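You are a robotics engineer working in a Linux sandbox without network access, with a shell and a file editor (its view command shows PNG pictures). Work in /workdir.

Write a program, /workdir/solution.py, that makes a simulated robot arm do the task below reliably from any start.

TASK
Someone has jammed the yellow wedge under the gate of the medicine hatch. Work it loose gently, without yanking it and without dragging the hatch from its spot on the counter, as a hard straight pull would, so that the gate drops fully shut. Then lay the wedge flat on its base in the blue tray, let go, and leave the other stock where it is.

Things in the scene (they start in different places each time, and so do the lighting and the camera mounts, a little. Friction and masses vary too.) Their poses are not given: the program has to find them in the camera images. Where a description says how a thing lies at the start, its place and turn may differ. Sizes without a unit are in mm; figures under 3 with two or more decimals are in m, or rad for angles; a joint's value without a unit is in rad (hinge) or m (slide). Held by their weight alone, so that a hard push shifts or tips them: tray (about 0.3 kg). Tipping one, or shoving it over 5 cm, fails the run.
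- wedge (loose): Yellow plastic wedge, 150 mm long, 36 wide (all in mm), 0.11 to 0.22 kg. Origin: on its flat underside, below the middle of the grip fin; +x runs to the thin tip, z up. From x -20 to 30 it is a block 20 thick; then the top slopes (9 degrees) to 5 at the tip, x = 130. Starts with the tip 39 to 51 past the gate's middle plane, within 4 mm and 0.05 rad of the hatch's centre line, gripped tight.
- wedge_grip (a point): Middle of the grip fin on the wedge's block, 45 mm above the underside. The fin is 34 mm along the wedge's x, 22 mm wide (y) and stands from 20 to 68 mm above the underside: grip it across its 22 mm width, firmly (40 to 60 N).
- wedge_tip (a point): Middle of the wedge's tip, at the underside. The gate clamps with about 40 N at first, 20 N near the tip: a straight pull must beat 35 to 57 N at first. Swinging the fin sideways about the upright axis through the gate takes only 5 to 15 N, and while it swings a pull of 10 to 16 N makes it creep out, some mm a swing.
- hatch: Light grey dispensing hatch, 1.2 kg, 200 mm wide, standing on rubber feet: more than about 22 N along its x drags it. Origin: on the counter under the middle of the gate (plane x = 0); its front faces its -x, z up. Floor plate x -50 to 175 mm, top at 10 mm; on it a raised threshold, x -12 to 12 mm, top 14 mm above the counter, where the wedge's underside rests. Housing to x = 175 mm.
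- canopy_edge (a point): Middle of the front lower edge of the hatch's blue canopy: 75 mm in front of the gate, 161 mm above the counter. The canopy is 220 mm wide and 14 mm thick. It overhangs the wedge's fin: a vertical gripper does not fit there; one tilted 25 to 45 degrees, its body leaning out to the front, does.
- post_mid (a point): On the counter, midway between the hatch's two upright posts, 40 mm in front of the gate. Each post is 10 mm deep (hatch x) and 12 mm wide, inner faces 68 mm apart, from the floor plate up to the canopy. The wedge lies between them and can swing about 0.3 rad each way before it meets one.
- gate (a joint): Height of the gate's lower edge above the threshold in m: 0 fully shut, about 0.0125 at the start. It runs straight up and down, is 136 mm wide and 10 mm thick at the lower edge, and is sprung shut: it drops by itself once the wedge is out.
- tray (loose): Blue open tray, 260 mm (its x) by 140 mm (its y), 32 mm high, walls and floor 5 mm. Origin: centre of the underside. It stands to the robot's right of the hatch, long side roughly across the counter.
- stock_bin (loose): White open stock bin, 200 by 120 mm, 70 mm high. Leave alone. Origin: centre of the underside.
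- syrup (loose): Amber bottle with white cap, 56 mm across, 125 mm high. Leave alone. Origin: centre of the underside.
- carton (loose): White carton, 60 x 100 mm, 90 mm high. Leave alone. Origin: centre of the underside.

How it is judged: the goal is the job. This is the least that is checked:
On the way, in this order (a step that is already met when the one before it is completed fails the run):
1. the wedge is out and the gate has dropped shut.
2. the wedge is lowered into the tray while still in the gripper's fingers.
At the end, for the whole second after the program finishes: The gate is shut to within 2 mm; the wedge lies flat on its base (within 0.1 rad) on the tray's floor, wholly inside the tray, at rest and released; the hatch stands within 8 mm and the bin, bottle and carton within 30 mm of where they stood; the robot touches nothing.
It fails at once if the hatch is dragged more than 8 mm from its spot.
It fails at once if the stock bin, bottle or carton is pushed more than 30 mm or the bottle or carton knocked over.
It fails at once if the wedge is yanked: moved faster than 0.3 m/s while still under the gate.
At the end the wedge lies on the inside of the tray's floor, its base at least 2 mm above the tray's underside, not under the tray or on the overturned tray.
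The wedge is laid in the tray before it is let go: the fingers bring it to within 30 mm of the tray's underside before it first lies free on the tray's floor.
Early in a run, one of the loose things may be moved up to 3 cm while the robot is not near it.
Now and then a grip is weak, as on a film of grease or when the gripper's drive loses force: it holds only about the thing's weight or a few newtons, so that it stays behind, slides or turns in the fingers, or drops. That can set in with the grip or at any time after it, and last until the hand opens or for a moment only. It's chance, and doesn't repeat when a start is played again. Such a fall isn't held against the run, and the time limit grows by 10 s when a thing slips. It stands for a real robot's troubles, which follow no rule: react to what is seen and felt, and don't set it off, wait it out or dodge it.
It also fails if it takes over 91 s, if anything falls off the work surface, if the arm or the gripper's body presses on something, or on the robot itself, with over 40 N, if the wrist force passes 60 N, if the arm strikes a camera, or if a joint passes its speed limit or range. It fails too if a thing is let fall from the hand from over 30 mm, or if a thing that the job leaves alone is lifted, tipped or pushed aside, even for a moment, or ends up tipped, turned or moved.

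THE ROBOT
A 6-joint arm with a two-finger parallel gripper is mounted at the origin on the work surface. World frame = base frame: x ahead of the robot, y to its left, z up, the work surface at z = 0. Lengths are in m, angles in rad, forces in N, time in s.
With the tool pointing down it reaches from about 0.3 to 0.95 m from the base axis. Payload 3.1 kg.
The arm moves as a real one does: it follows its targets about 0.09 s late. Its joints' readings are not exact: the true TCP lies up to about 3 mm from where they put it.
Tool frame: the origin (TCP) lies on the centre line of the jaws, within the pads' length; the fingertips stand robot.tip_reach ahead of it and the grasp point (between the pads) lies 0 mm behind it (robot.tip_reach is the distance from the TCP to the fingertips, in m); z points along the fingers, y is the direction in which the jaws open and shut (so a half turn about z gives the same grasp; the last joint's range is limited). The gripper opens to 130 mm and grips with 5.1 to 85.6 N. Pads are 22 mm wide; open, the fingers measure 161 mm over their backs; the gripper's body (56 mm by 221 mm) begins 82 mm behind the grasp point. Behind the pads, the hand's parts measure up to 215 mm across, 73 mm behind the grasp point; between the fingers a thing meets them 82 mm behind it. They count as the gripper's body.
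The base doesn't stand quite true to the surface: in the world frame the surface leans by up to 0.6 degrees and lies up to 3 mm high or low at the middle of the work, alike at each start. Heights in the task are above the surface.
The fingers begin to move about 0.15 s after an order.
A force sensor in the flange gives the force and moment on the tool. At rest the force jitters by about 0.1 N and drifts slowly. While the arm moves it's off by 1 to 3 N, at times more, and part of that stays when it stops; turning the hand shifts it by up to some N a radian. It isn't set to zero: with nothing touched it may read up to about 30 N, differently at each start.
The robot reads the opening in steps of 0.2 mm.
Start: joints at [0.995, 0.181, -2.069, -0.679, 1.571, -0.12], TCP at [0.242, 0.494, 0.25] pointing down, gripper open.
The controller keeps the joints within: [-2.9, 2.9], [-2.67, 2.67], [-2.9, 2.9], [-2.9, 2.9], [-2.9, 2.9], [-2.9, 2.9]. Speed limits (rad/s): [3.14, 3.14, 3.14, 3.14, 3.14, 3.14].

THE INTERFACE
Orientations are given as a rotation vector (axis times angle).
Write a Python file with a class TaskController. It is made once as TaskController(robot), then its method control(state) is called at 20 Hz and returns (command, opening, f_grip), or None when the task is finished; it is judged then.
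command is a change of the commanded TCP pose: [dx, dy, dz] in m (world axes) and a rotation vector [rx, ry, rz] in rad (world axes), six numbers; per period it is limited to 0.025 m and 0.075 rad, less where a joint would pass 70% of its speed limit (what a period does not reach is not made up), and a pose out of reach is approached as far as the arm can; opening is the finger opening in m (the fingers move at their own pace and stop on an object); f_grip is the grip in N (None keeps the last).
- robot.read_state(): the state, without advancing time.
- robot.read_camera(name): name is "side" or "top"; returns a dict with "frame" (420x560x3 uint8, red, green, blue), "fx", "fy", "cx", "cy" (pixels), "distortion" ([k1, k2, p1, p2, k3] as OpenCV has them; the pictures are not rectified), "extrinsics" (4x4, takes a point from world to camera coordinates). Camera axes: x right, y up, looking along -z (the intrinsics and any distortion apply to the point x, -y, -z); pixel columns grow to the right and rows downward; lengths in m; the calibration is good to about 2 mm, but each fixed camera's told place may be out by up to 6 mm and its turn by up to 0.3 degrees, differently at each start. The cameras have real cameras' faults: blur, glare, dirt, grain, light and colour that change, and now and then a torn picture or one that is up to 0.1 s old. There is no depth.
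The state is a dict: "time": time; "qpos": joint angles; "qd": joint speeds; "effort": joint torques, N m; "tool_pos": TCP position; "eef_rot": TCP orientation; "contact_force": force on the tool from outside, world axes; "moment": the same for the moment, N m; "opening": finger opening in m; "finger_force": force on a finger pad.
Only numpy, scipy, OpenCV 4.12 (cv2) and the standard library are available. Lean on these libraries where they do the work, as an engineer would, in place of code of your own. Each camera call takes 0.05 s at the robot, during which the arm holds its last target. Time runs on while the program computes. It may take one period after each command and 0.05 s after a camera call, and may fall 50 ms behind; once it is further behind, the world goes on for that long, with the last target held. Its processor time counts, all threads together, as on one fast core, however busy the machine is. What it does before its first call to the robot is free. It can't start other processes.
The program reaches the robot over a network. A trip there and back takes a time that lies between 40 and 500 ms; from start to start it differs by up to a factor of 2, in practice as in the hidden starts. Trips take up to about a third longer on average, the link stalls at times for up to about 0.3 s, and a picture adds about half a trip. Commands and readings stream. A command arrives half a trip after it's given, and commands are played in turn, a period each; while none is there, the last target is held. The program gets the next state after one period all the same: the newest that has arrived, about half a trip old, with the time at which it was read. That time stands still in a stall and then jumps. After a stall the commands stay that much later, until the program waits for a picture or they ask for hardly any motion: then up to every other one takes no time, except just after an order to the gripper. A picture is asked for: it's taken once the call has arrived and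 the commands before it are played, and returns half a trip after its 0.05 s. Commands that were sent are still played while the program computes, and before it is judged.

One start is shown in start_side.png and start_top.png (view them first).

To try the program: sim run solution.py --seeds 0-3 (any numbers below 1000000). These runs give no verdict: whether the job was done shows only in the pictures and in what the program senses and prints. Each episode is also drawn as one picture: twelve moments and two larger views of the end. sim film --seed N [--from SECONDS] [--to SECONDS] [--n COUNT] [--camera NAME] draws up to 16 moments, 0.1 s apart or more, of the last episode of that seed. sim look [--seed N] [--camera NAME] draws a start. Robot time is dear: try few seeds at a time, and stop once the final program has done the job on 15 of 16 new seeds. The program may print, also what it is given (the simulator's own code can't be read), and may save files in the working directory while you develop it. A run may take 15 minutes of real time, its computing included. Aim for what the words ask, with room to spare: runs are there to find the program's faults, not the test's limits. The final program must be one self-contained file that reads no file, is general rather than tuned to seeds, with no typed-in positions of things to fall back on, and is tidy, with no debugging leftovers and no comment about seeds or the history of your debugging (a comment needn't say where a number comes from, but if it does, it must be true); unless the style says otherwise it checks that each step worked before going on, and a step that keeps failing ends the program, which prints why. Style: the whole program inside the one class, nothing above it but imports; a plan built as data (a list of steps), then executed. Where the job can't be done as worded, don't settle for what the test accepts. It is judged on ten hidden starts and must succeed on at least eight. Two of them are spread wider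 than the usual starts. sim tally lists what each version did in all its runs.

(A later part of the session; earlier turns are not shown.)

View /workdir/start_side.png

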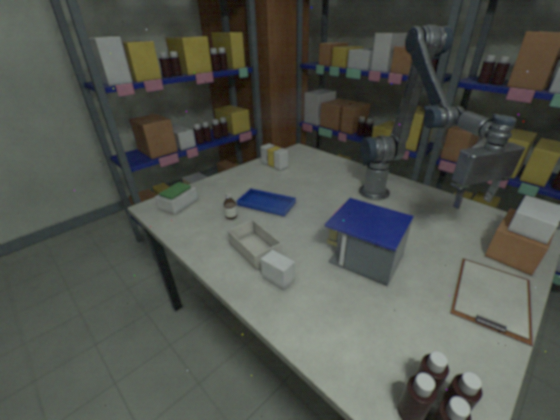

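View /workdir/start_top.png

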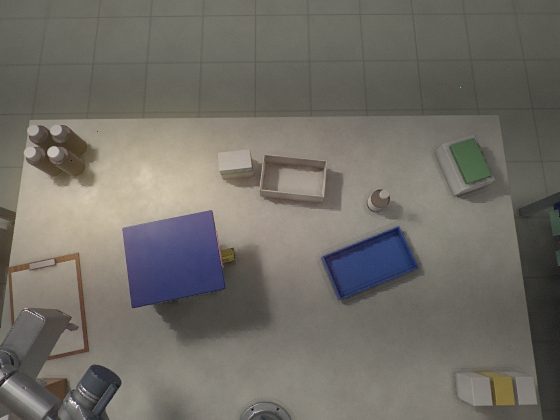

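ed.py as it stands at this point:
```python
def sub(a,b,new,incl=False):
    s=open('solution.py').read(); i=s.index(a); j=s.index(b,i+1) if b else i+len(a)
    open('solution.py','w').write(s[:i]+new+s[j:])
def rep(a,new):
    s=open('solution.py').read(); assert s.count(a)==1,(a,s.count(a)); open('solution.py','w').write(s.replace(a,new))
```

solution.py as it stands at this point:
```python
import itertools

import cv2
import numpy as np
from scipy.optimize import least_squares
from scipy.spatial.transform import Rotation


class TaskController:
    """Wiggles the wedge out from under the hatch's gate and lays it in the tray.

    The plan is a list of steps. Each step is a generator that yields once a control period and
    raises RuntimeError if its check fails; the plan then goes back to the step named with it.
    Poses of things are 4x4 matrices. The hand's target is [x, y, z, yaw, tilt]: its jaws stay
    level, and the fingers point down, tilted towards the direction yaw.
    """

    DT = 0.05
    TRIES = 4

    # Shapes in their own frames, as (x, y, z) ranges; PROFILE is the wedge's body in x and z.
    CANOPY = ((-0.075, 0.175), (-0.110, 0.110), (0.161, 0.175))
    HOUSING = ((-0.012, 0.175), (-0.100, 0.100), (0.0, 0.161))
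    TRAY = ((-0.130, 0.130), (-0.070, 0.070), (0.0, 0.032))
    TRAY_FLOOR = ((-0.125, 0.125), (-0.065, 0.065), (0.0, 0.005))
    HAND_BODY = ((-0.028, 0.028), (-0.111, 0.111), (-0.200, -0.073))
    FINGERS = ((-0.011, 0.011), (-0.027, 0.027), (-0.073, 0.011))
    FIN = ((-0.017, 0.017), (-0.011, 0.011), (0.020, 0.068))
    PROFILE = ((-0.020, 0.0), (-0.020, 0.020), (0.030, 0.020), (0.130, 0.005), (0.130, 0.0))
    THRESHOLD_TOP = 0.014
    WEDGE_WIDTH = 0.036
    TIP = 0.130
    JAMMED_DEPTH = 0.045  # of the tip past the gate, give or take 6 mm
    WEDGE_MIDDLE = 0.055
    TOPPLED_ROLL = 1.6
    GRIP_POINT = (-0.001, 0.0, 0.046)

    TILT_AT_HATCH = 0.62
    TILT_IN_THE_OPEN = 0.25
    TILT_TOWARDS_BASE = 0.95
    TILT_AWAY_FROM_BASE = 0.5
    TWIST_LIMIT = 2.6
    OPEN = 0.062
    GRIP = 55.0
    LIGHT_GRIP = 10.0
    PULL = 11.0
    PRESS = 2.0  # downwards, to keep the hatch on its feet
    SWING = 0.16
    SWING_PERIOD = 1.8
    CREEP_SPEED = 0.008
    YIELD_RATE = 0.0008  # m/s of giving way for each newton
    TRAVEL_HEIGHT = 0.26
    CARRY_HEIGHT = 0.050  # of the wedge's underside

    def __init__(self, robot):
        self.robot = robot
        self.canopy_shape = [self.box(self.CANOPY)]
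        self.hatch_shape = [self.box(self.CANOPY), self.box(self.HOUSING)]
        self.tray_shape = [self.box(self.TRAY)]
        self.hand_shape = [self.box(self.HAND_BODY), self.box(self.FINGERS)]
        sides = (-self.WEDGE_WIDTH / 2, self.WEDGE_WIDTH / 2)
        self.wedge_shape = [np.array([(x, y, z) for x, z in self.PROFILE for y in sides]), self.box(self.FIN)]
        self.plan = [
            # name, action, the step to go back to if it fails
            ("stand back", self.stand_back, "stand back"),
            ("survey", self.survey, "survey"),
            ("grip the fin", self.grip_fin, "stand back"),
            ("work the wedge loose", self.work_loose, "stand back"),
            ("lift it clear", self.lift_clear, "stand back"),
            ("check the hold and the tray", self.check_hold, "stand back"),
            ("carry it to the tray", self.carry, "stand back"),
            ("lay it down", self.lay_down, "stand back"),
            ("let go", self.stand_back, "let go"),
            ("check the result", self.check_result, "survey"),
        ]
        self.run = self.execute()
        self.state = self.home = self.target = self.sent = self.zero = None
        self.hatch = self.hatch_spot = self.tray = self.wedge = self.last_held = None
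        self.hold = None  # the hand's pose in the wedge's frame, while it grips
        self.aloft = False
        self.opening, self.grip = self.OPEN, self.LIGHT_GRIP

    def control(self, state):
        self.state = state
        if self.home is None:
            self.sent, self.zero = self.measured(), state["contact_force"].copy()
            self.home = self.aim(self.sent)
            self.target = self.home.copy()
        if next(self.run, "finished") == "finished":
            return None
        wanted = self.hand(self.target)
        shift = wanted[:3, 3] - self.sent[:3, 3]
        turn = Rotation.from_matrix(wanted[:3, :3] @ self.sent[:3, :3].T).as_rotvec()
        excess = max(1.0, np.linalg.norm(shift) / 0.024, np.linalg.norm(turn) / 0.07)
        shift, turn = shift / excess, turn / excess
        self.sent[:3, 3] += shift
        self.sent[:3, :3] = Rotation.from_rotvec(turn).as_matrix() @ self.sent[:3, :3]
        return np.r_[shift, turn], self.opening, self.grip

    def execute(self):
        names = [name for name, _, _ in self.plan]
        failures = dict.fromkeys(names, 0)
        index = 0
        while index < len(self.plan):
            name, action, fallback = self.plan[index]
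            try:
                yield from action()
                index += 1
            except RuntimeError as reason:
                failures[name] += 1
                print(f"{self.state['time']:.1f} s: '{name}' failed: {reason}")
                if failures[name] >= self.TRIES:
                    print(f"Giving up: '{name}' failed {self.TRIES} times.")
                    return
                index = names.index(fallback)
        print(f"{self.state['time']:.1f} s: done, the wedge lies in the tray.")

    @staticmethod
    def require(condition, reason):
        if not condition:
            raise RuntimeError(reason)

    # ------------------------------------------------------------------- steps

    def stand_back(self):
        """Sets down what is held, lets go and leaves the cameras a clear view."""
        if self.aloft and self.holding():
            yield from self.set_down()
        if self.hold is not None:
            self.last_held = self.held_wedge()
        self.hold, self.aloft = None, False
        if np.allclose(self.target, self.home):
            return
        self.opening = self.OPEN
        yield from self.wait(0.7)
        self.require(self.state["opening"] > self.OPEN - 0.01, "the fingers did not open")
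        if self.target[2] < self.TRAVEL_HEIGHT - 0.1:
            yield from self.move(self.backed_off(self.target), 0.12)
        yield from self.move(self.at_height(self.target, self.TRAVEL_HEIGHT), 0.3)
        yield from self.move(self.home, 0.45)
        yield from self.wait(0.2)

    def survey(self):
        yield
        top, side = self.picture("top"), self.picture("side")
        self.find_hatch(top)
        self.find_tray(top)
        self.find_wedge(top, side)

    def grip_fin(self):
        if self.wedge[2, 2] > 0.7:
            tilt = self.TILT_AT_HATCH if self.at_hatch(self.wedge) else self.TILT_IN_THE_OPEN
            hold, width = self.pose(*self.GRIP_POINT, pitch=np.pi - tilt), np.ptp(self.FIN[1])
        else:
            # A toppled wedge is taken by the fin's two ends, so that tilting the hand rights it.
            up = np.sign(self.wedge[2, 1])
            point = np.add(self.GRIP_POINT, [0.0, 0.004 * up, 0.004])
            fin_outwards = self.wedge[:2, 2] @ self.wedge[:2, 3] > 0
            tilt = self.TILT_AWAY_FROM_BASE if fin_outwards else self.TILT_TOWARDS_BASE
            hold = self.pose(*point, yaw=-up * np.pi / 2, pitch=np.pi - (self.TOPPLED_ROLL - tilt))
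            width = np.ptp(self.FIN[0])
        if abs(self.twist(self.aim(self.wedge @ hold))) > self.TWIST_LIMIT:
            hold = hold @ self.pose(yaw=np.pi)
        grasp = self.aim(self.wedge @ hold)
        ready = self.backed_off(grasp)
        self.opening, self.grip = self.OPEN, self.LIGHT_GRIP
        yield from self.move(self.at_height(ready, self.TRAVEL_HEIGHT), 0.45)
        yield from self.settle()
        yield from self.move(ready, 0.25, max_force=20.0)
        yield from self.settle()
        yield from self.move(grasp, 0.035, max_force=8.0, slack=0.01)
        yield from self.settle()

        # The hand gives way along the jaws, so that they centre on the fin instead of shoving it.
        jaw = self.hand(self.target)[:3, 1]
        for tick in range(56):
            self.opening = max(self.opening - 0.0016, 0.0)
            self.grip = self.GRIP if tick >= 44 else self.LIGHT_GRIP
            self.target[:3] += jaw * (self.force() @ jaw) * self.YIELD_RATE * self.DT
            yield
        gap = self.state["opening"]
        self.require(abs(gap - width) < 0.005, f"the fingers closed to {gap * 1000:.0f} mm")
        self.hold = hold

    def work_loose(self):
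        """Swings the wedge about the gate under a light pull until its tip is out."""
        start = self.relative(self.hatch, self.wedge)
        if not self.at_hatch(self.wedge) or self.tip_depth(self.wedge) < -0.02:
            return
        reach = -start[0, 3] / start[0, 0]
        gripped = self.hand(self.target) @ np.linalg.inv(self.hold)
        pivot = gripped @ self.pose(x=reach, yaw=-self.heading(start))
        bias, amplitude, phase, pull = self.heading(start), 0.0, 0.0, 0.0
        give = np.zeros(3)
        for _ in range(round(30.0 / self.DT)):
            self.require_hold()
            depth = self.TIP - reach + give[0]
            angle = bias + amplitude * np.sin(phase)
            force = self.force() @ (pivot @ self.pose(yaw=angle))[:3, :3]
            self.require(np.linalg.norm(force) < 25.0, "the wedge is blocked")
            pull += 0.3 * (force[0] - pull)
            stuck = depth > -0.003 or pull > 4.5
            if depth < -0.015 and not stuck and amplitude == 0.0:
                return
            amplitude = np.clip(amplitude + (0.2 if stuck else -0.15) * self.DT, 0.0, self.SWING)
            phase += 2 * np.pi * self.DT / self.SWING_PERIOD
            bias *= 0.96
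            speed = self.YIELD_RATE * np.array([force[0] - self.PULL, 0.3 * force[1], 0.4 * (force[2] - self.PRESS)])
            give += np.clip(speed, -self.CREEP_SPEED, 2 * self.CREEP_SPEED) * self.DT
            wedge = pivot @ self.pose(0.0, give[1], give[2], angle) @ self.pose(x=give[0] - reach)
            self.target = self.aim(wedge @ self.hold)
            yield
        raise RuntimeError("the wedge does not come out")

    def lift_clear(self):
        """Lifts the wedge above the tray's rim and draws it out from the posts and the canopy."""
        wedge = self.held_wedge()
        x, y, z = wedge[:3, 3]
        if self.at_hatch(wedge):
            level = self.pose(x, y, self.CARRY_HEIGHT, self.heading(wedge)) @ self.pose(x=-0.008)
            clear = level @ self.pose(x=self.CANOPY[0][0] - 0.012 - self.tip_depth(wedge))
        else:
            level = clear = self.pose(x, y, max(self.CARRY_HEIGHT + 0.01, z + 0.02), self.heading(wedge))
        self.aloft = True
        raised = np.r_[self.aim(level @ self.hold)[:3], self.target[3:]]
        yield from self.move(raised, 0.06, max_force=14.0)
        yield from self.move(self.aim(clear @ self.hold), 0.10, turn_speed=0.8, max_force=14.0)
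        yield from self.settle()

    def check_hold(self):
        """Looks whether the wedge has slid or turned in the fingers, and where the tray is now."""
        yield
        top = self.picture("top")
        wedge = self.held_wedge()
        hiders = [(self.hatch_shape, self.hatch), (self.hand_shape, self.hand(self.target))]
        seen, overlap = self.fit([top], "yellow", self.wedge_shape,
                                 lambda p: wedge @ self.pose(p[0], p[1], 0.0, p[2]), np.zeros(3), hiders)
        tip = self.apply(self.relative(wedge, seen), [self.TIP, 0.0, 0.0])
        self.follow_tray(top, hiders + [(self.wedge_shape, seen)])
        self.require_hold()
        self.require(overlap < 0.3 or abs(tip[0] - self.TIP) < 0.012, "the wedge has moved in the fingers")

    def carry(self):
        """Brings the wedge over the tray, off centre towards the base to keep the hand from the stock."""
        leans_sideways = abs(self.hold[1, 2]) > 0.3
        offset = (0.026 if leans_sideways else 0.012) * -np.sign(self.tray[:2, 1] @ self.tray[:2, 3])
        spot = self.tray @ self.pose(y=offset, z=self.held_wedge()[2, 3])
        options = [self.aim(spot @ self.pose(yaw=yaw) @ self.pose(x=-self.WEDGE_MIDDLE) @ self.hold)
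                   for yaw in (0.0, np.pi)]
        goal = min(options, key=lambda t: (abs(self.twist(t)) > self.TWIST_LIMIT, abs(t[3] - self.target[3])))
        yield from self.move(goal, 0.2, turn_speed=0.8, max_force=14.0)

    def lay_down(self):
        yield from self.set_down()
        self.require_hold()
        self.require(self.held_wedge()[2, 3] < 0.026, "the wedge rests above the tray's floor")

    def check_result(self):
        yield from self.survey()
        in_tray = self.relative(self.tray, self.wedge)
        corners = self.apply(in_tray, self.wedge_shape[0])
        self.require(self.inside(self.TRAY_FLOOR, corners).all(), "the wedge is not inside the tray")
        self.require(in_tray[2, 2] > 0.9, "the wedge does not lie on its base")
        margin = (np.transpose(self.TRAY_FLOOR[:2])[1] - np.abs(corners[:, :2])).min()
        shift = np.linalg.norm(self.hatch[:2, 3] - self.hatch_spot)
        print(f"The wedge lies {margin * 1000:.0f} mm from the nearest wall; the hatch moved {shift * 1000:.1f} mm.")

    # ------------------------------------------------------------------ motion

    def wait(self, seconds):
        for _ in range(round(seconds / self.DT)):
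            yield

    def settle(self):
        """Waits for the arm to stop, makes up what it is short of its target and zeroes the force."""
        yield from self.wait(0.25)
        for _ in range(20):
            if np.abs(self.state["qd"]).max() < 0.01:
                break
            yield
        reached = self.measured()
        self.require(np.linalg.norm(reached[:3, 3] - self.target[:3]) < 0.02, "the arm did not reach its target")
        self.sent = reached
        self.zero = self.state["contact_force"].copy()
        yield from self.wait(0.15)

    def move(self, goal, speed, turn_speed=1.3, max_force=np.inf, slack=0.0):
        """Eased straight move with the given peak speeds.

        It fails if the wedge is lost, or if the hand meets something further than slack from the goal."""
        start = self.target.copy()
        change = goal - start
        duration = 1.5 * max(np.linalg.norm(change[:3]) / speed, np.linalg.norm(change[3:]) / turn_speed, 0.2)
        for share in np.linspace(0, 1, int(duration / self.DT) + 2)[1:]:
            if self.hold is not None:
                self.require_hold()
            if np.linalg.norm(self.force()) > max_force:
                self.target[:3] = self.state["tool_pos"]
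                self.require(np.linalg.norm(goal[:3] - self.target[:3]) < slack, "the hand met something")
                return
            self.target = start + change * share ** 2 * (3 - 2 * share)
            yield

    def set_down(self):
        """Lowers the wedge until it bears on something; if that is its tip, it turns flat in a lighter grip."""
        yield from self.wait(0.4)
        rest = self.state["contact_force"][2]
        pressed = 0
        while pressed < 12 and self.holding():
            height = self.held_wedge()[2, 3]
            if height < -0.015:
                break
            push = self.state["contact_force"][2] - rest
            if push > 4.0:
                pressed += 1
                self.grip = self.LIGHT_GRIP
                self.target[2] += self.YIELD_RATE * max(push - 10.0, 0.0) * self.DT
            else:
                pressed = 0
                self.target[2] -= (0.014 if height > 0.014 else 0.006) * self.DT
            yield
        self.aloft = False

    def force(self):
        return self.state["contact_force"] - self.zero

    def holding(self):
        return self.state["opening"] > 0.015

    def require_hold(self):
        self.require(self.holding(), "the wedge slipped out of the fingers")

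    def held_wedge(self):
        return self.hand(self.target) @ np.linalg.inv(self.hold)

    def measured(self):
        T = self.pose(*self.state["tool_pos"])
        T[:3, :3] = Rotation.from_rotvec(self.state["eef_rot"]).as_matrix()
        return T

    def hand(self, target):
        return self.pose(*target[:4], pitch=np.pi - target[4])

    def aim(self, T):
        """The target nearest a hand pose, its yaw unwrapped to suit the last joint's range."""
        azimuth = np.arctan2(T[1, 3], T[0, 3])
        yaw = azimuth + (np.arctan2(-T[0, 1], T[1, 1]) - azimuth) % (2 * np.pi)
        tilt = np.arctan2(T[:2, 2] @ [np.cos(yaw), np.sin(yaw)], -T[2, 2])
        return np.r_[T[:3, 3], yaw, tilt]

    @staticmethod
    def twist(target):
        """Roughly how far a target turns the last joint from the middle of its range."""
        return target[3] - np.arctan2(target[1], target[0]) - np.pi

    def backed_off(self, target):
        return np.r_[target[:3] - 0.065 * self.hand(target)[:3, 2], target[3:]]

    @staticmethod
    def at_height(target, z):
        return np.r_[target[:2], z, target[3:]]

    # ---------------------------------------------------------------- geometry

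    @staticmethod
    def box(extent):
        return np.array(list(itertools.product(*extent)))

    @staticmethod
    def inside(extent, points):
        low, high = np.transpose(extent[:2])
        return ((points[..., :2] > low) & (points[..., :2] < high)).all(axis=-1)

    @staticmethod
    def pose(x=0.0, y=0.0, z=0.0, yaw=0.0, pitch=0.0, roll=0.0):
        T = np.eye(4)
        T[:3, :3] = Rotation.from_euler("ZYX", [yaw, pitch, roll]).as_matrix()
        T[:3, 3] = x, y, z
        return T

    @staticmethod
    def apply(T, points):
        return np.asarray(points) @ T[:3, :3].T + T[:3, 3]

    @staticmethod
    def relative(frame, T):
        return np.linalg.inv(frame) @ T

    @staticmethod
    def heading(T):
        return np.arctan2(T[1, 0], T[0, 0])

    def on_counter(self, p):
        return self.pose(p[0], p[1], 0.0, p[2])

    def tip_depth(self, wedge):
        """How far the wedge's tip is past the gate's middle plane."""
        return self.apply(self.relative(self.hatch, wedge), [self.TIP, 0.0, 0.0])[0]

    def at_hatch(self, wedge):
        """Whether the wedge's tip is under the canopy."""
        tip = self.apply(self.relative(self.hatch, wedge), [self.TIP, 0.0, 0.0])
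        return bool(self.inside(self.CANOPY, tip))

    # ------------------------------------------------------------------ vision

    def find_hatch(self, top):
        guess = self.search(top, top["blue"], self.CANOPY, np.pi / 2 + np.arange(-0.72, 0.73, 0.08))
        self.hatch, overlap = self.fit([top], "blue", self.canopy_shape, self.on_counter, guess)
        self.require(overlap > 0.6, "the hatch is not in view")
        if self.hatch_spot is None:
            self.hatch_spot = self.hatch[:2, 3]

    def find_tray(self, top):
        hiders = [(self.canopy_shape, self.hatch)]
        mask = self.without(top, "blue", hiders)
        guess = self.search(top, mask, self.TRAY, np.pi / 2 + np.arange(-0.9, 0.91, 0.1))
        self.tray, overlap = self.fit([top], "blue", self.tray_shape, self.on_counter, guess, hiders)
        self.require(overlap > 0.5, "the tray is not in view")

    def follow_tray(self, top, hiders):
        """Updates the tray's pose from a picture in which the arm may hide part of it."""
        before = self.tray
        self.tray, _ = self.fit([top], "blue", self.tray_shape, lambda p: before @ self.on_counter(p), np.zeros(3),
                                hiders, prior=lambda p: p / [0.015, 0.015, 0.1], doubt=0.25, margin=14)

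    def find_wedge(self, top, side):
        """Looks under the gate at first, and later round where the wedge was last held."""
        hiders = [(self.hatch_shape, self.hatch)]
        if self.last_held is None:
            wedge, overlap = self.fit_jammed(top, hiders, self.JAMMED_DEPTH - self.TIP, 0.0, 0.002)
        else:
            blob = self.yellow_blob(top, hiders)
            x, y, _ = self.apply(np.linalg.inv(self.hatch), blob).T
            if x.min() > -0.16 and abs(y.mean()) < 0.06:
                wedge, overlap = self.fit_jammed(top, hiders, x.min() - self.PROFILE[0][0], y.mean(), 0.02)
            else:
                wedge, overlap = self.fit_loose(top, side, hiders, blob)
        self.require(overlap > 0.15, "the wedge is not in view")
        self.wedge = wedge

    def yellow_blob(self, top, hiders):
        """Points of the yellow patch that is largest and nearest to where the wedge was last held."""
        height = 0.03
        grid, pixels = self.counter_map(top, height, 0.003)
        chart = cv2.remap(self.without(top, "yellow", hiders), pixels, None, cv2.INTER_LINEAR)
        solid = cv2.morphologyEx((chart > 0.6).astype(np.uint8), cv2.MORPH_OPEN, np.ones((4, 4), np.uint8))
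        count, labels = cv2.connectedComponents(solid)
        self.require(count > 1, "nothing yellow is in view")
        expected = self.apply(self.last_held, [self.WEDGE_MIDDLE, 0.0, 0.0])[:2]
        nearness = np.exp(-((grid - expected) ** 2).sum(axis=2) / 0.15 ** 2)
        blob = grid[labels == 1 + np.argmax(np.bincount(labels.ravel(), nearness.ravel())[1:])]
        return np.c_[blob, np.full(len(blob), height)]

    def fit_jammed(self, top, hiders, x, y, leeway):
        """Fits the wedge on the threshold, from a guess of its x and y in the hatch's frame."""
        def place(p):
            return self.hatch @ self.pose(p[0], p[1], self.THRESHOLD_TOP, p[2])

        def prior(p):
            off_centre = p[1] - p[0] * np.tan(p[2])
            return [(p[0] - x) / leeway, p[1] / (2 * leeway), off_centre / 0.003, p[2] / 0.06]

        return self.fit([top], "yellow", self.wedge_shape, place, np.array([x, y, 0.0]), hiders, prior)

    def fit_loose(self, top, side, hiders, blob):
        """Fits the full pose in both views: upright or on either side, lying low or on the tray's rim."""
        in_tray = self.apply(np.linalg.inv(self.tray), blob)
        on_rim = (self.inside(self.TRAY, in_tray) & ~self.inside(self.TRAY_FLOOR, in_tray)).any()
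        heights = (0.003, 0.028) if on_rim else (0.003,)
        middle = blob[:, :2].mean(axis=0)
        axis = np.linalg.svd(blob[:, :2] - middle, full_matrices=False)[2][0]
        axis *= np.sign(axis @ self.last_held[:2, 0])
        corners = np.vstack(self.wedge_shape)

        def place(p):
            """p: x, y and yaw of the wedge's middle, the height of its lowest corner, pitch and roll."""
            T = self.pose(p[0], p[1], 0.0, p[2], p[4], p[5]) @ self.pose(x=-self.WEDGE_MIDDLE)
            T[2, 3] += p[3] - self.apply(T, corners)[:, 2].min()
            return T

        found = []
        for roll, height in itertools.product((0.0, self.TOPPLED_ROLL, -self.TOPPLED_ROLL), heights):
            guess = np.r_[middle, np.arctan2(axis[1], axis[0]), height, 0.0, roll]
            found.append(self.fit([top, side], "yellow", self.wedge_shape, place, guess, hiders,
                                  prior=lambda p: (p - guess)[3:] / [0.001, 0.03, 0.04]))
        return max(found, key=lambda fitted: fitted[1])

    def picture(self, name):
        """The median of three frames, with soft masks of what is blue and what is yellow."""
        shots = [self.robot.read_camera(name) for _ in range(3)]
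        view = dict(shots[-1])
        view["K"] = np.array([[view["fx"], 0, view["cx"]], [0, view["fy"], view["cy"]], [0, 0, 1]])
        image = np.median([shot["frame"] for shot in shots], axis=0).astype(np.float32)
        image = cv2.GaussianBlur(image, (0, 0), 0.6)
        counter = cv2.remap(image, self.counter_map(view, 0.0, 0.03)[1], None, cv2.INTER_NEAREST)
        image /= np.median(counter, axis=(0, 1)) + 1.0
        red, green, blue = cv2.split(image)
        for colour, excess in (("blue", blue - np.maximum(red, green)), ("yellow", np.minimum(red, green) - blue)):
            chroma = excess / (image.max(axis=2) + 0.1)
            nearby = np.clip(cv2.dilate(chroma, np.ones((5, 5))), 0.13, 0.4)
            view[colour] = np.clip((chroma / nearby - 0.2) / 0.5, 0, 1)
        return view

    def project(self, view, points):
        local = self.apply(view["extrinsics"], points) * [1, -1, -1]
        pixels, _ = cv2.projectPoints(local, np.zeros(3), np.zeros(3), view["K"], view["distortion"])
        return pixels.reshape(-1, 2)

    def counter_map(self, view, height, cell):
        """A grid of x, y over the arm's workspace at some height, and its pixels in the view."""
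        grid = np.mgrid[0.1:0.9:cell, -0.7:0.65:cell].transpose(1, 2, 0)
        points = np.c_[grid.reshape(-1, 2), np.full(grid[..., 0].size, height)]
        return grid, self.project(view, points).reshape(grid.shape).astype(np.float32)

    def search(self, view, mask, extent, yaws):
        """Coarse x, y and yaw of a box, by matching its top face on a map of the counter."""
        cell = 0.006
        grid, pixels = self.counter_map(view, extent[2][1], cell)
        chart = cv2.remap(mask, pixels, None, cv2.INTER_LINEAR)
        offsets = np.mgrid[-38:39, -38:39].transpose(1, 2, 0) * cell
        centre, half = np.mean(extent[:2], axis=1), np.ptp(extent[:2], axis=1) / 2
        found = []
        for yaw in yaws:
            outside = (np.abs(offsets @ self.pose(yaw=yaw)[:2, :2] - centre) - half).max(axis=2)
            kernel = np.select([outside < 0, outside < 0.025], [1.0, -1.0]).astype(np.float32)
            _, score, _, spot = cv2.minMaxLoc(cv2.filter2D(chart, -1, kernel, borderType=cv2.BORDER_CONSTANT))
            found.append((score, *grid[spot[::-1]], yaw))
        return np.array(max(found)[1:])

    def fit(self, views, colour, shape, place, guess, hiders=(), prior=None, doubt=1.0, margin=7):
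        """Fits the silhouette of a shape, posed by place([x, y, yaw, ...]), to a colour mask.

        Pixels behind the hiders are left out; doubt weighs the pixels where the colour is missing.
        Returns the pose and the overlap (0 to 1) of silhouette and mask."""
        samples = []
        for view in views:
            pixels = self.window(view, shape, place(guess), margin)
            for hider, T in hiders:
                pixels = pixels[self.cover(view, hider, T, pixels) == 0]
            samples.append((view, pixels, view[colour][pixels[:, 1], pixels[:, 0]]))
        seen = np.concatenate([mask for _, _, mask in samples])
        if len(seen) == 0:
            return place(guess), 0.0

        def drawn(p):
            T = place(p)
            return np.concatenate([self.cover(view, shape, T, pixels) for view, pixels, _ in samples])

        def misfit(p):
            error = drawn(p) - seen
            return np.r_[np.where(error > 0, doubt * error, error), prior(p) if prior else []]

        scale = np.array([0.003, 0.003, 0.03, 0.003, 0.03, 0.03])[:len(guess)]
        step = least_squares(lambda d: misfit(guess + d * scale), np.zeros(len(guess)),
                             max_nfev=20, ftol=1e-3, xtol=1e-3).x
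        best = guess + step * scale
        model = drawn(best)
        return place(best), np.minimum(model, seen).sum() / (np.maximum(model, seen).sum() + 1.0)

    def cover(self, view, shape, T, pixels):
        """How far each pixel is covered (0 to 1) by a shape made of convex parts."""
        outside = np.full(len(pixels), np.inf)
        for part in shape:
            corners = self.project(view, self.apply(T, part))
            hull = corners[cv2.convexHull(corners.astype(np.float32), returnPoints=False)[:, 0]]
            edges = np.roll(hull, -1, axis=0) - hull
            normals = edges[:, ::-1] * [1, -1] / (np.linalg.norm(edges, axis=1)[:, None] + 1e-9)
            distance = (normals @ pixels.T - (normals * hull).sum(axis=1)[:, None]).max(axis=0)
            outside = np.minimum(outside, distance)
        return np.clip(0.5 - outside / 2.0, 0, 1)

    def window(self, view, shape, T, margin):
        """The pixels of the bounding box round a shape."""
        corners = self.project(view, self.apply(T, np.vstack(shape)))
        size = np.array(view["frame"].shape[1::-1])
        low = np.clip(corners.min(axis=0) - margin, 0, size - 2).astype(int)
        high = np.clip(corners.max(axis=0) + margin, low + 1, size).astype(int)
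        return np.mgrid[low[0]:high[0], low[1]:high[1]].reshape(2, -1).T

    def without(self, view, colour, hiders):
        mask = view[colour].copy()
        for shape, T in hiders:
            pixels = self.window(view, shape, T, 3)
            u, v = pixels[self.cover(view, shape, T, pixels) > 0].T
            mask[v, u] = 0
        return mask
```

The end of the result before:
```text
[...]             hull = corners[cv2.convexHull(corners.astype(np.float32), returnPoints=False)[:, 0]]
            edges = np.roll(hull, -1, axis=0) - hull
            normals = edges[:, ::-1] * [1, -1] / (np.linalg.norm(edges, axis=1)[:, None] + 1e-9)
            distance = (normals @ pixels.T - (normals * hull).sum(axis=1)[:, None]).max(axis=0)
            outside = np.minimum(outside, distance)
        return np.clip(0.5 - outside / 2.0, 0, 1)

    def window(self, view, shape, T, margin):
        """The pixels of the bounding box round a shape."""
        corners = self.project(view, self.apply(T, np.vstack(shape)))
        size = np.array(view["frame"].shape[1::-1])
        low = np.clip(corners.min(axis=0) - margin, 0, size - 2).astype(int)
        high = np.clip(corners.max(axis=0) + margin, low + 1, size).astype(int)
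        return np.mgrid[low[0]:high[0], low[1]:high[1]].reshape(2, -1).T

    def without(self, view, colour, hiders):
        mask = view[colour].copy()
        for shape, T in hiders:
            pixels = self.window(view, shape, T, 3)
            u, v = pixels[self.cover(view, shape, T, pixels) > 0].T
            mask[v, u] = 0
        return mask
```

```bash
cd /workdir; python3 - <<'E'
import pickle,numpy as np
np.set_printoptions(precision=1,suppress=True,linewidth=150)
d=pickle.load(open('data/r_0.491.pkl','rb'))
for l in d['log']:
    if 44<l['time']<46.7 and int(round(l['time']*20))%2==0: print('%.2f'%l['time'],l['tag'],l['tool_pos']*1e3,l['contact_force']-l['zero'],'%.1f %.1f'%(l['opening']*1e3,l['finger_force']))
d=pickle.load(open('data/r_0.438.pkl','rb'))
for l in d['log']:
    if 42.6<l['time']<44.2: print('%.2f'%l['time'],l['tag'],l['tool_pos']*1e3,l['contact_force']-l['zero'],l['qpos'])
E
python3 off3.py data/r_0.438.pkl;  sim film --seed 8 --from 40 --to 46 --n 4 --camera side
```

View /workdir/o.png

```text
44.02 grip the fin [ 486.1 -282.    54.2] [ 0.1 -0.3 -0.1] 23.5 0.2
44.08 grip the fin [ 486.1 -282.1   54.2] [-0.  -0.6 -0.1] 22.8 9.7
44.17 grip the fin [ 486.1 -282.1   54.2] [-0.  -0.4  0.1] 22.8 9.8
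44.23 grip the fin [ 486.2 -281.9   54.3] [0.6 2.1 2.1] 22.2 9.7
44.28 grip the fin [ 486.  -282.1   54.2] [-0.8 -1.2 -1.6] 22.0 10.0
44.33 grip the fin [ 486.  -282.1   54.2] [-0.1  0.  -0.3] 22.0 10.0
44.38 grip the fin [ 486.  -282.1   54.2] [ 0.1  0.4 -0.9] 22.0 10.0
44.42 grip the fin [ 486.  -282.1   54.2] [ 0.   0.4 -0.6] 22.0 10.0
44.48 grip the fin [ 486.  -282.2   54.2] [ 0.3  0.4 -0.8] 22.0 10.0
44.52 grip the fin [ 486.  -282.2   54.2] [ 0.2  0.4 -0.7] 22.0 10.0
44.58 grip the fin [ 485.9 -282.2   54.2] [ 0.4 -0.  -1. ] 22.0 10.0
44.62 grip the fin [ 485.9 -282.2   54.2] [ 0.6 -0.1 -0.8] 22.0 10.0
44.67 grip the fin [ 485.9 -282.3   54.2] [ 0.6  0.3 -1. ] 22.0 10.0
44.73 grip the fin [ 485.9 -282.2   54.2] [ 0.5  0.2 -1. ] 22.0 10.0
44.78 grip the fin [ 485.9 -282.2   54.2] [ 0.2  0.1 -0.9] 22.0 10.0
44.88 grip the fin [ 485.9 -282.2   54.2] [ 0.3  0.1 -1.1] 22.0 11.7
44.92 grip the fin [ 485.9 -282.2   54.2] [ 0.2  0.3 -1.3] 22.0 11.7
44.98 grip the fin [ 485.9 -282.2   54.2] [ 0.5  0.1 -1. ] 22.0 11.7
45.02 grip the fin [ 485.9 -282.2   54.2] [ 0.4  0.4 -0.8] 22.0 11.7
45.08 grip the fin [ 485.9 -282.2   54.2] [ 0.4  0.4 -1.1] 22.0 11.7
45.12 grip the fin [ 485.9 -282.3   54.2] [ 0.2  0.5 -0.9] 22.0 11.7
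45.18 grip the fin [ 485.9 -282.3   54.2] [-0.   0.2 -1.1] 22.0 11.7
45.23 grip the fin [ 486.  -282.3   54.2] [ 0.1 -0.2 -1. ] 22.0 11.7
45.27 grip the fin [ 486.  -282.3   54.2] [-0.1  0.1 -0.9] 22.0 11.7
45.33 grip the fin [ 486.  -282.4   54.2] [-0.   0.1 -1.3] 22.0 11.7
45.38 lift it clear [ 486.  -282.3   54.2] [-0.  -0.  -1.2] 22.0 11.7
45.42 lift it clear [ 486.  -282.3   54.2] [ 0.1  0.1 -1.3] 22.0 11.7
45.48 lift it clear [ 486.  -282.3   54.2] [-0.   0.4 -1.1] 22.0 11.7
45.52 lift it clear [ 486.  -282.4   54.2] [ 0.2  0.  -1.2] 22.0 11.7
45.58 lift it clear [ 485.9 -282.3   54.3] [ 0.3 -0.8 -2. ] 22.0 11.7
45.62 lift it clear [ 485.8 -282.2   54.6] [-0.  -0.7 -2.1] 22.0 11.7
45.67 lift it clear [ 485.8 -282.2   55.6] [-0.1 -0.5 -2. ] 22.0 11.7
45.78 lift it clear [ 485.9 -282.3   59.1] [ 0.2 -0.3 -2.1] 22.0 11.7
45.83 lift it clear [ 486.  -282.3   60.8] [-0.  -0.3 -2.2] 22.0 11.7
45.88 lift it clear [ 486.1 -282.4   63.6] [-0.6 -0.4 -2.3] 22.0 11.7
45.92 lift it clear [ 486.1 -282.5   65.7] [ 0.   0.2 -1.9] 22.0 11.7
45.98 lift it clear [ 486.1 -282.6   68.9] [-0.  -0.7 -2.2] 22.0 11.7
46.02 lift it clear [ 486.1 -282.7   71.2] [-0.3 -0.1 -2.5] 22.0 11.7
46.08 lift it clear [ 486.1 -282.9   74.1] [-0.3  0.4 -2.4] 22.0 11.7
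46.12 lift it clear [ 486.1 -283.    77. ] [ 0.3  0.7 -2.3] 22.0 11.7
46.17 lift it clear [ 486.1 -283.1   80. ] [-0.7 -0.5 -2.7] 22.0 11.7
46.23 lift it clear [ 486.1 -283.1   83. ] [-0.1  0.2 -1.5] 21.7 11.7
46.28 lift it clear [ 486.1 -283.2   86.4] [ 0.2  0.3 -1.9] 21.5 11.7
46.33 lift it clear [ 486.2 -283.4   88.9] [-1.8  0.5  2.1] 19.0 10.1
46.38 stand back [ 486.7 -283.8   92.2] [-0.3 -1.1 -0.8] 6.7 0.0
46.42 stand back [ 486.4 -283.6   94.5] [-0.5  0.8 -1.3] 2.2 0.0
46.48 stand back [ 486.3 -283.6   97.1] [-0.6  0.7  0.2] 0.7 0.0
46.52 stand back [ 486.5 -283.8   98.7] [-0.5 -0.2  0.5] 0.4 0.0
46.58 stand back [ 486.5 -283.8   99.3] [-0.3 -0.4 -0.8] 0.4 0.0
46.62 stand back [ 486.3 -283.6   99.2] [-0.1 -0.5 -0.8] 2.7 0.0
46.67 stand back [ 486.2 -283.6   99.2] [-0.1 -0.5 -0.6] 12.5 0.0
42.61 grip the fin [ 604.  -508.9   79.1] [ 0.4 -0.6  0.2] [-0.7  1.  -0.8  0.2  1.4 -0.2]
42.66 grip the fin [ 603.7 -508.6   78.2] [ 0.1 -0.  -0.2] [-0.7  1.  -0.8  0.2  1.4 -0.2]
42.71 grip the fin [ 603.3 -508.5   77.6] [ 0.7 -0.2  0.9] [-0.7  1.  -0.8  0.2  1.4 -0.2]
42.77 grip the fin [ 602.8 -508.4   76.9] [0.2 0.1 0.7] [-0.7  1.  -0.8  0.2  1.4 -0.2]
42.81 grip the fin [ 602.4 -508.4   76.6] [-0.2 -0.3  0.6] [-0.7  1.  -0.8  0.2  1.4 -0.2]
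42.87 grip the fin [ 601.9 -508.3   75.9] [0.1 0.1 0.5] [-0.7  1.  -0.9  0.2  1.4 -0.2]
42.91 grip the fin [ 601.5 -508.1   75.3] [0.7 0.1 0.6] [-0.7  1.  -0.9  0.2  1.4 -0.2]
42.96 grip the fin [ 600.9 -508.    74.5] [ 0.7  0.1 -0.2] [-0.7  1.  -0.9  0.2  1.4 -0.2]
43.01 grip the fin [ 600.3 -507.8   73.6] [0.4 0.6 0.6] [-0.7  1.  -0.9  0.2  1.4 -0.2]
43.07 grip the fin [ 599.6 -507.5   72.3] [ 0.4  0.1 -0.1] [-0.7  1.  -0.9  0.2  1.4 -0.2]
43.11 grip the fin [ 599.1 -507.2   71.4] [ 0.6 -0.9  0.5] [-0.7  1.  -0.9  0.2  1.4 -0.2]
43.15 grip the fin [ 598.6 -507.    70.5] [-0.   0.2  0.6] [-0.7  1.  -0.9  0.2  1.4 -0.2]
43.22 grip the fin [ 597.7 -506.5   68.8] [-0.2 -0.2  0.7] [-0.7  1.  -0.9  0.2  1.4 -0.2]
43.26 grip the fin [ 597.1 -506.2   67.8] [ 0.3 -0.1  0.7] [-0.7  1.  -0.9  0.2  1.4 -0.2]
43.31 grip the fin [ 596.4 -505.9   66.5] [ 0.5 -0.4  0.3] [-0.7  1.  -0.9  0.2  1.4 -0.2]
43.36 grip the fin [ 595.7 -505.5   65.1] [ 0.3 -0.2 -0.2] [-0.8  1.  -0.9  0.2  1.4 -0.2]
43.41 grip the fin [ 595.  -505.2   63.7] [-0.2 -0.4 -0.3] [-0.8  1.  -0.9  0.1  1.4 -0.2]
43.47 grip the fin [ 594.2 -504.7   62. ] [ 0.2 -0.   0.2] [-0.8  1.  -0.9  0.1  1.4 -0.2]
43.52 grip the fin [ 593.4 -504.3   60.6] [ 0.1 -0.1 -0.6] [-0.8  1.  -0.9  0.1  1.4 -0.2]
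43.57 grip the fin [ 592.7 -503.8   59.1] [ 0.   0.2 -0.3] [-0.8  1.  -0.9  0.1  1.4 -0.2]
43.61 grip the fin [ 592.1 -503.5   57.9] [0.1 0.1 0.1] [-0.8  1.  -0.9  0.1  1.4 -0.2]
43.66 grip the fin [ 591.3 -503.1   56.4] [-0.4 -0.   0.7] [-0.8  1.  -0.9  0.1  1.4 -0.2]
43.71 grip the fin [ 590.5 -502.7   54.8] [0.2 0.1 0.5] [-0.8  1.  -0.9  0.1  1.4 -0.2]
43.77 grip the fin [ 589.6 -502.2   53.1] [0.6 0.6 0.2] [-0.8  1.  -0.9  0.1  1.4 -0.2]
43.81 grip the fin [ 589.1 -502.1   52.1] [1.3 0.2 4.6] [-0.8  1.  -1.   0.1  1.4 -0.2]
43.86 stand back [ 589.1 -502.1   51.9] [1.5 0.6 8.5] [-0.8  1.  -1.   0.1  1.4 -0.2]
43.91 stand back [ 589.  -502.1   51.6] [ 1.5  1.1 11.1] [-0.8  1.  -1.   0.1  1.4 -0.2]
43.97 stand back [ 589.  -501.8   51.2] [-0.3 -1.3 14.3] [-0.7  1.  -1.   0.1  1.4 -0.2]
44.01 stand back [ 588.9 -501.8   51.1] [ 1.8  1.1 13.7] [-0.7  1.  -1.   0.1  1.4 -0.2]
44.06 stand back [ 588.9 -501.8   51.6] [ 1.4 -1.1  2.5] [-0.7  1.  -1.   0.1  1.4 -0.2]
44.12 stand back [ 589.5 -500.8   52.6] [2.1 2.2 0.9] [-0.8  1.  -1.   0.1  1.4 -0.2]
44.17 stand back [ 589.2 -501.    52.8] [-0.7 -0.2  0.4] [-0.8  1.  -1.   0.1  1.4 -0.2]
data/r_0.438.pkl survey [ 0.532 -0.47   0.025] 1.08 [ 0.05  1.   -0.06]
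data/r_0.438.pkl survey [ 0.532 -0.471  0.025] 1.08 [ 0.05  1.   -0.06]
data/r_0.438.pkl survey [ 0.532 -0.471  0.025] 1.07 [ 0.05  1.   -0.06]
data/r_0.438.pkl survey [ 0.532 -0.471  0.025] 1.07 [ 0.05  1.   -0.06]
picture: /workdir/pics/part_1_8.png
```

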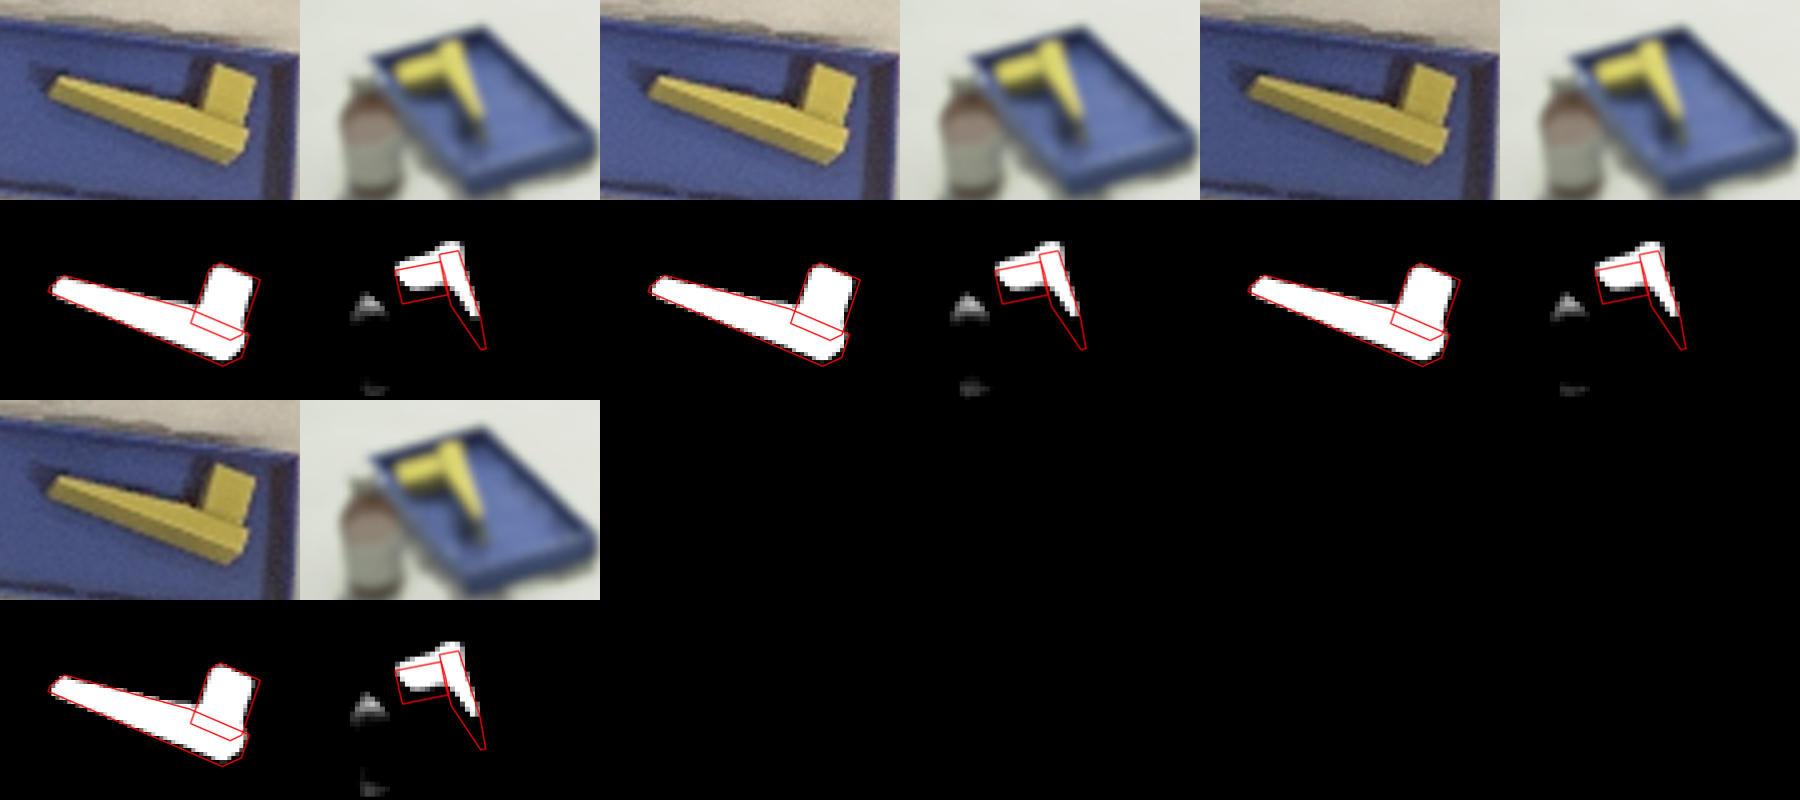

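```bash
cd /workdir; python3 - <<'E'
from ed import *
rep('''            ("grip the fin", self.grip_fin, "stand back"),
''','''            ("reach for the fin", self.reach_fin, "stand back"),
            ("close the fingers", self.close_fingers, "stand back"),
            ("check the grip", self.check_grip, "close the fingers"),
''')
rep("def grip_fin","def reach_fin")
sub("\n        # The hand gives way along","    def work_loose",'''        self.hold, self.gripped_width = hold, width

    def close_fingers(self):
        """The hand gives way along the jaws, so that they centre on the fin instead of shoving it."""
        if self.opening < self.OPEN:
            self.opening = self.OPEN
            yield from self.wait(0.7)
        jaw = self.hand(self.target)[:3, 1]
        for tick in range(56):
            self.opening = max(self.opening - 0.0016, 0.0)
            self.grip = self.GRIP if tick >= 44 else self.LIGHT_GRIP
            self.target[:3] += jaw * (self.force() @ jaw) * self.YIELD_RATE * self.DT
            yield
        gap = self.state["opening"]
        self.require(abs(gap - self.gripped_width) < 0.005, f"the fingers closed to {gap * 1000:.0f} mm")

    def check_grip(self):
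        """Fails unless the pads come to press with about the ordered force."""
        for _ in range(10):
            if self.state["finger_force"] > 0.7 * self.GRIP:
                return
            yield
        raise RuntimeError(f"the fingers press with only {self.state['finger_force']:.0f} N")

''')
rep('''        self.aloft = False
        self.opening, self.grip = self.OPEN, self.LIGHT_GRIP

    def control''','''        self.gripped_width = None
        self.aloft = False
        self.opening, self.grip = self.OPEN, self.LIGHT_GRIP

    def control''')
rep('''        gripped = self.hand(self.target) @ np.linalg.inv(self.hold)
        pivot = gripped @''','''        pivot = self.held_wedge() @''')
rep('''        self.aloft = True
''','''        self.aloft = True
        yield from self.check_grip()
''')
rep('''        self.require_hold()
        self.require(overlap < 0.3''','''        yield from self.check_grip()
        self.require(overlap < 0.3''')
rep("    TILT_TOWARDS_BASE = 0.95\n    TILT_AWAY_FROM_BASE = 0.5\n","    TILT_TOWARDS_BASE = 0.95  # this and the next are for a toppled wedge\n    TILT_AWAY_FROM_BASE = 0.5\n")
E
sim run solution.py --seeds 200-207 | grep -v 'drawn\|printed'
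```

```text
seed 200: ran (39.16 s, 0.93 s of it while the program computed)
  peaks (forces smoothed over 0.04 s; joint_speed as a share of its limit): {'wrist_N': 10.11, 'joint_speed': 0.34}
    The wedge lies 31 mm from the nearest wall; the hatch moved 0.0 mm.
    36.4 s: done, the wedge lies in the tray.
seed 201: ran (40.23 s, 0.9 s of it while the program computed)
  peaks (forces smoothed over 0.04 s; joint_speed as a share of its limit): {'wrist_N': 11.43, 'joint_speed': 0.37}
    The wedge lies 32 mm from the nearest wall; the hatch moved 0.1 mm.
    37.0 s: done, the wedge lies in the tray.
seed 202: ran (39.62 s, 0.84 s of it while the program computed)
  peaks (forces smoothed over 0.04 s; joint_speed as a share of its limit): {'wrist_N': 13.28, 'joint_speed': 0.37}
    The wedge lies 34 mm from the nearest wall; the hatch moved 0.1 mm.
    36.5 s: done, the wedge lies in the tray.
seed 203: ran (41.15 s, 0.84 s of it while the program computed)
  peaks (forces smoothed over 0.04 s; joint_speed as a share of its limit): {'wrist_N': 9.48, 'joint_speed': 0.35}
    The wedge lies 33 mm from the nearest wall; the hatch moved 0.1 mm.
    38.2 s: done, the wedge lies in the tray.
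seed 204: ran (39.9 s, 0.92 s of it while the program computed)
  peaks (forces smoothed over 0.04 s; joint_speed as a share of its limit): {'wrist_N': 11.55, 'joint_speed': 0.4}
    The wedge lies 35 mm from the nearest wall; the hatch moved 0.2 mm.
    37.1 s: done, the wedge lies in the tray.
seed 205: ran (39.3 s, 1.43 s of it while the program computed)
  peaks (forces smoothed over 0.04 s; joint_speed as a share of its limit): {'wrist_N': 8.68, 'joint_speed': 0.39}
    The wedge lies 36 mm from the nearest wall; the hatch moved 0.1 mm.
    36.1 s: done, the wedge lies in the tray.
seed 206: ran (39.3 s, 1.32 s of it while the program computed)
  peaks (forces smoothed over 0.04 s; joint_speed as a share of its limit): {'wrist_N': 11.79, 'joint_speed': 0.42}
    The wedge lies 32 mm from the nearest wall; the hatch moved 0.0 mm.
    36.4 s: done, the wedge lies in the tray.
seed 207: ran (38.84 s, 0.88 s of it while the program computed)
  peaks (forces smoothed over 0.04 s; joint_speed as a share of its limit): {'wrist_N': 8.37, 'joint_speed': 0.36}
    The wedge lies 28 mm from the nearest wall; the hatch moved 0.0 mm.
    35.9 s: done, the wedge lies in the tray.
8 run
```

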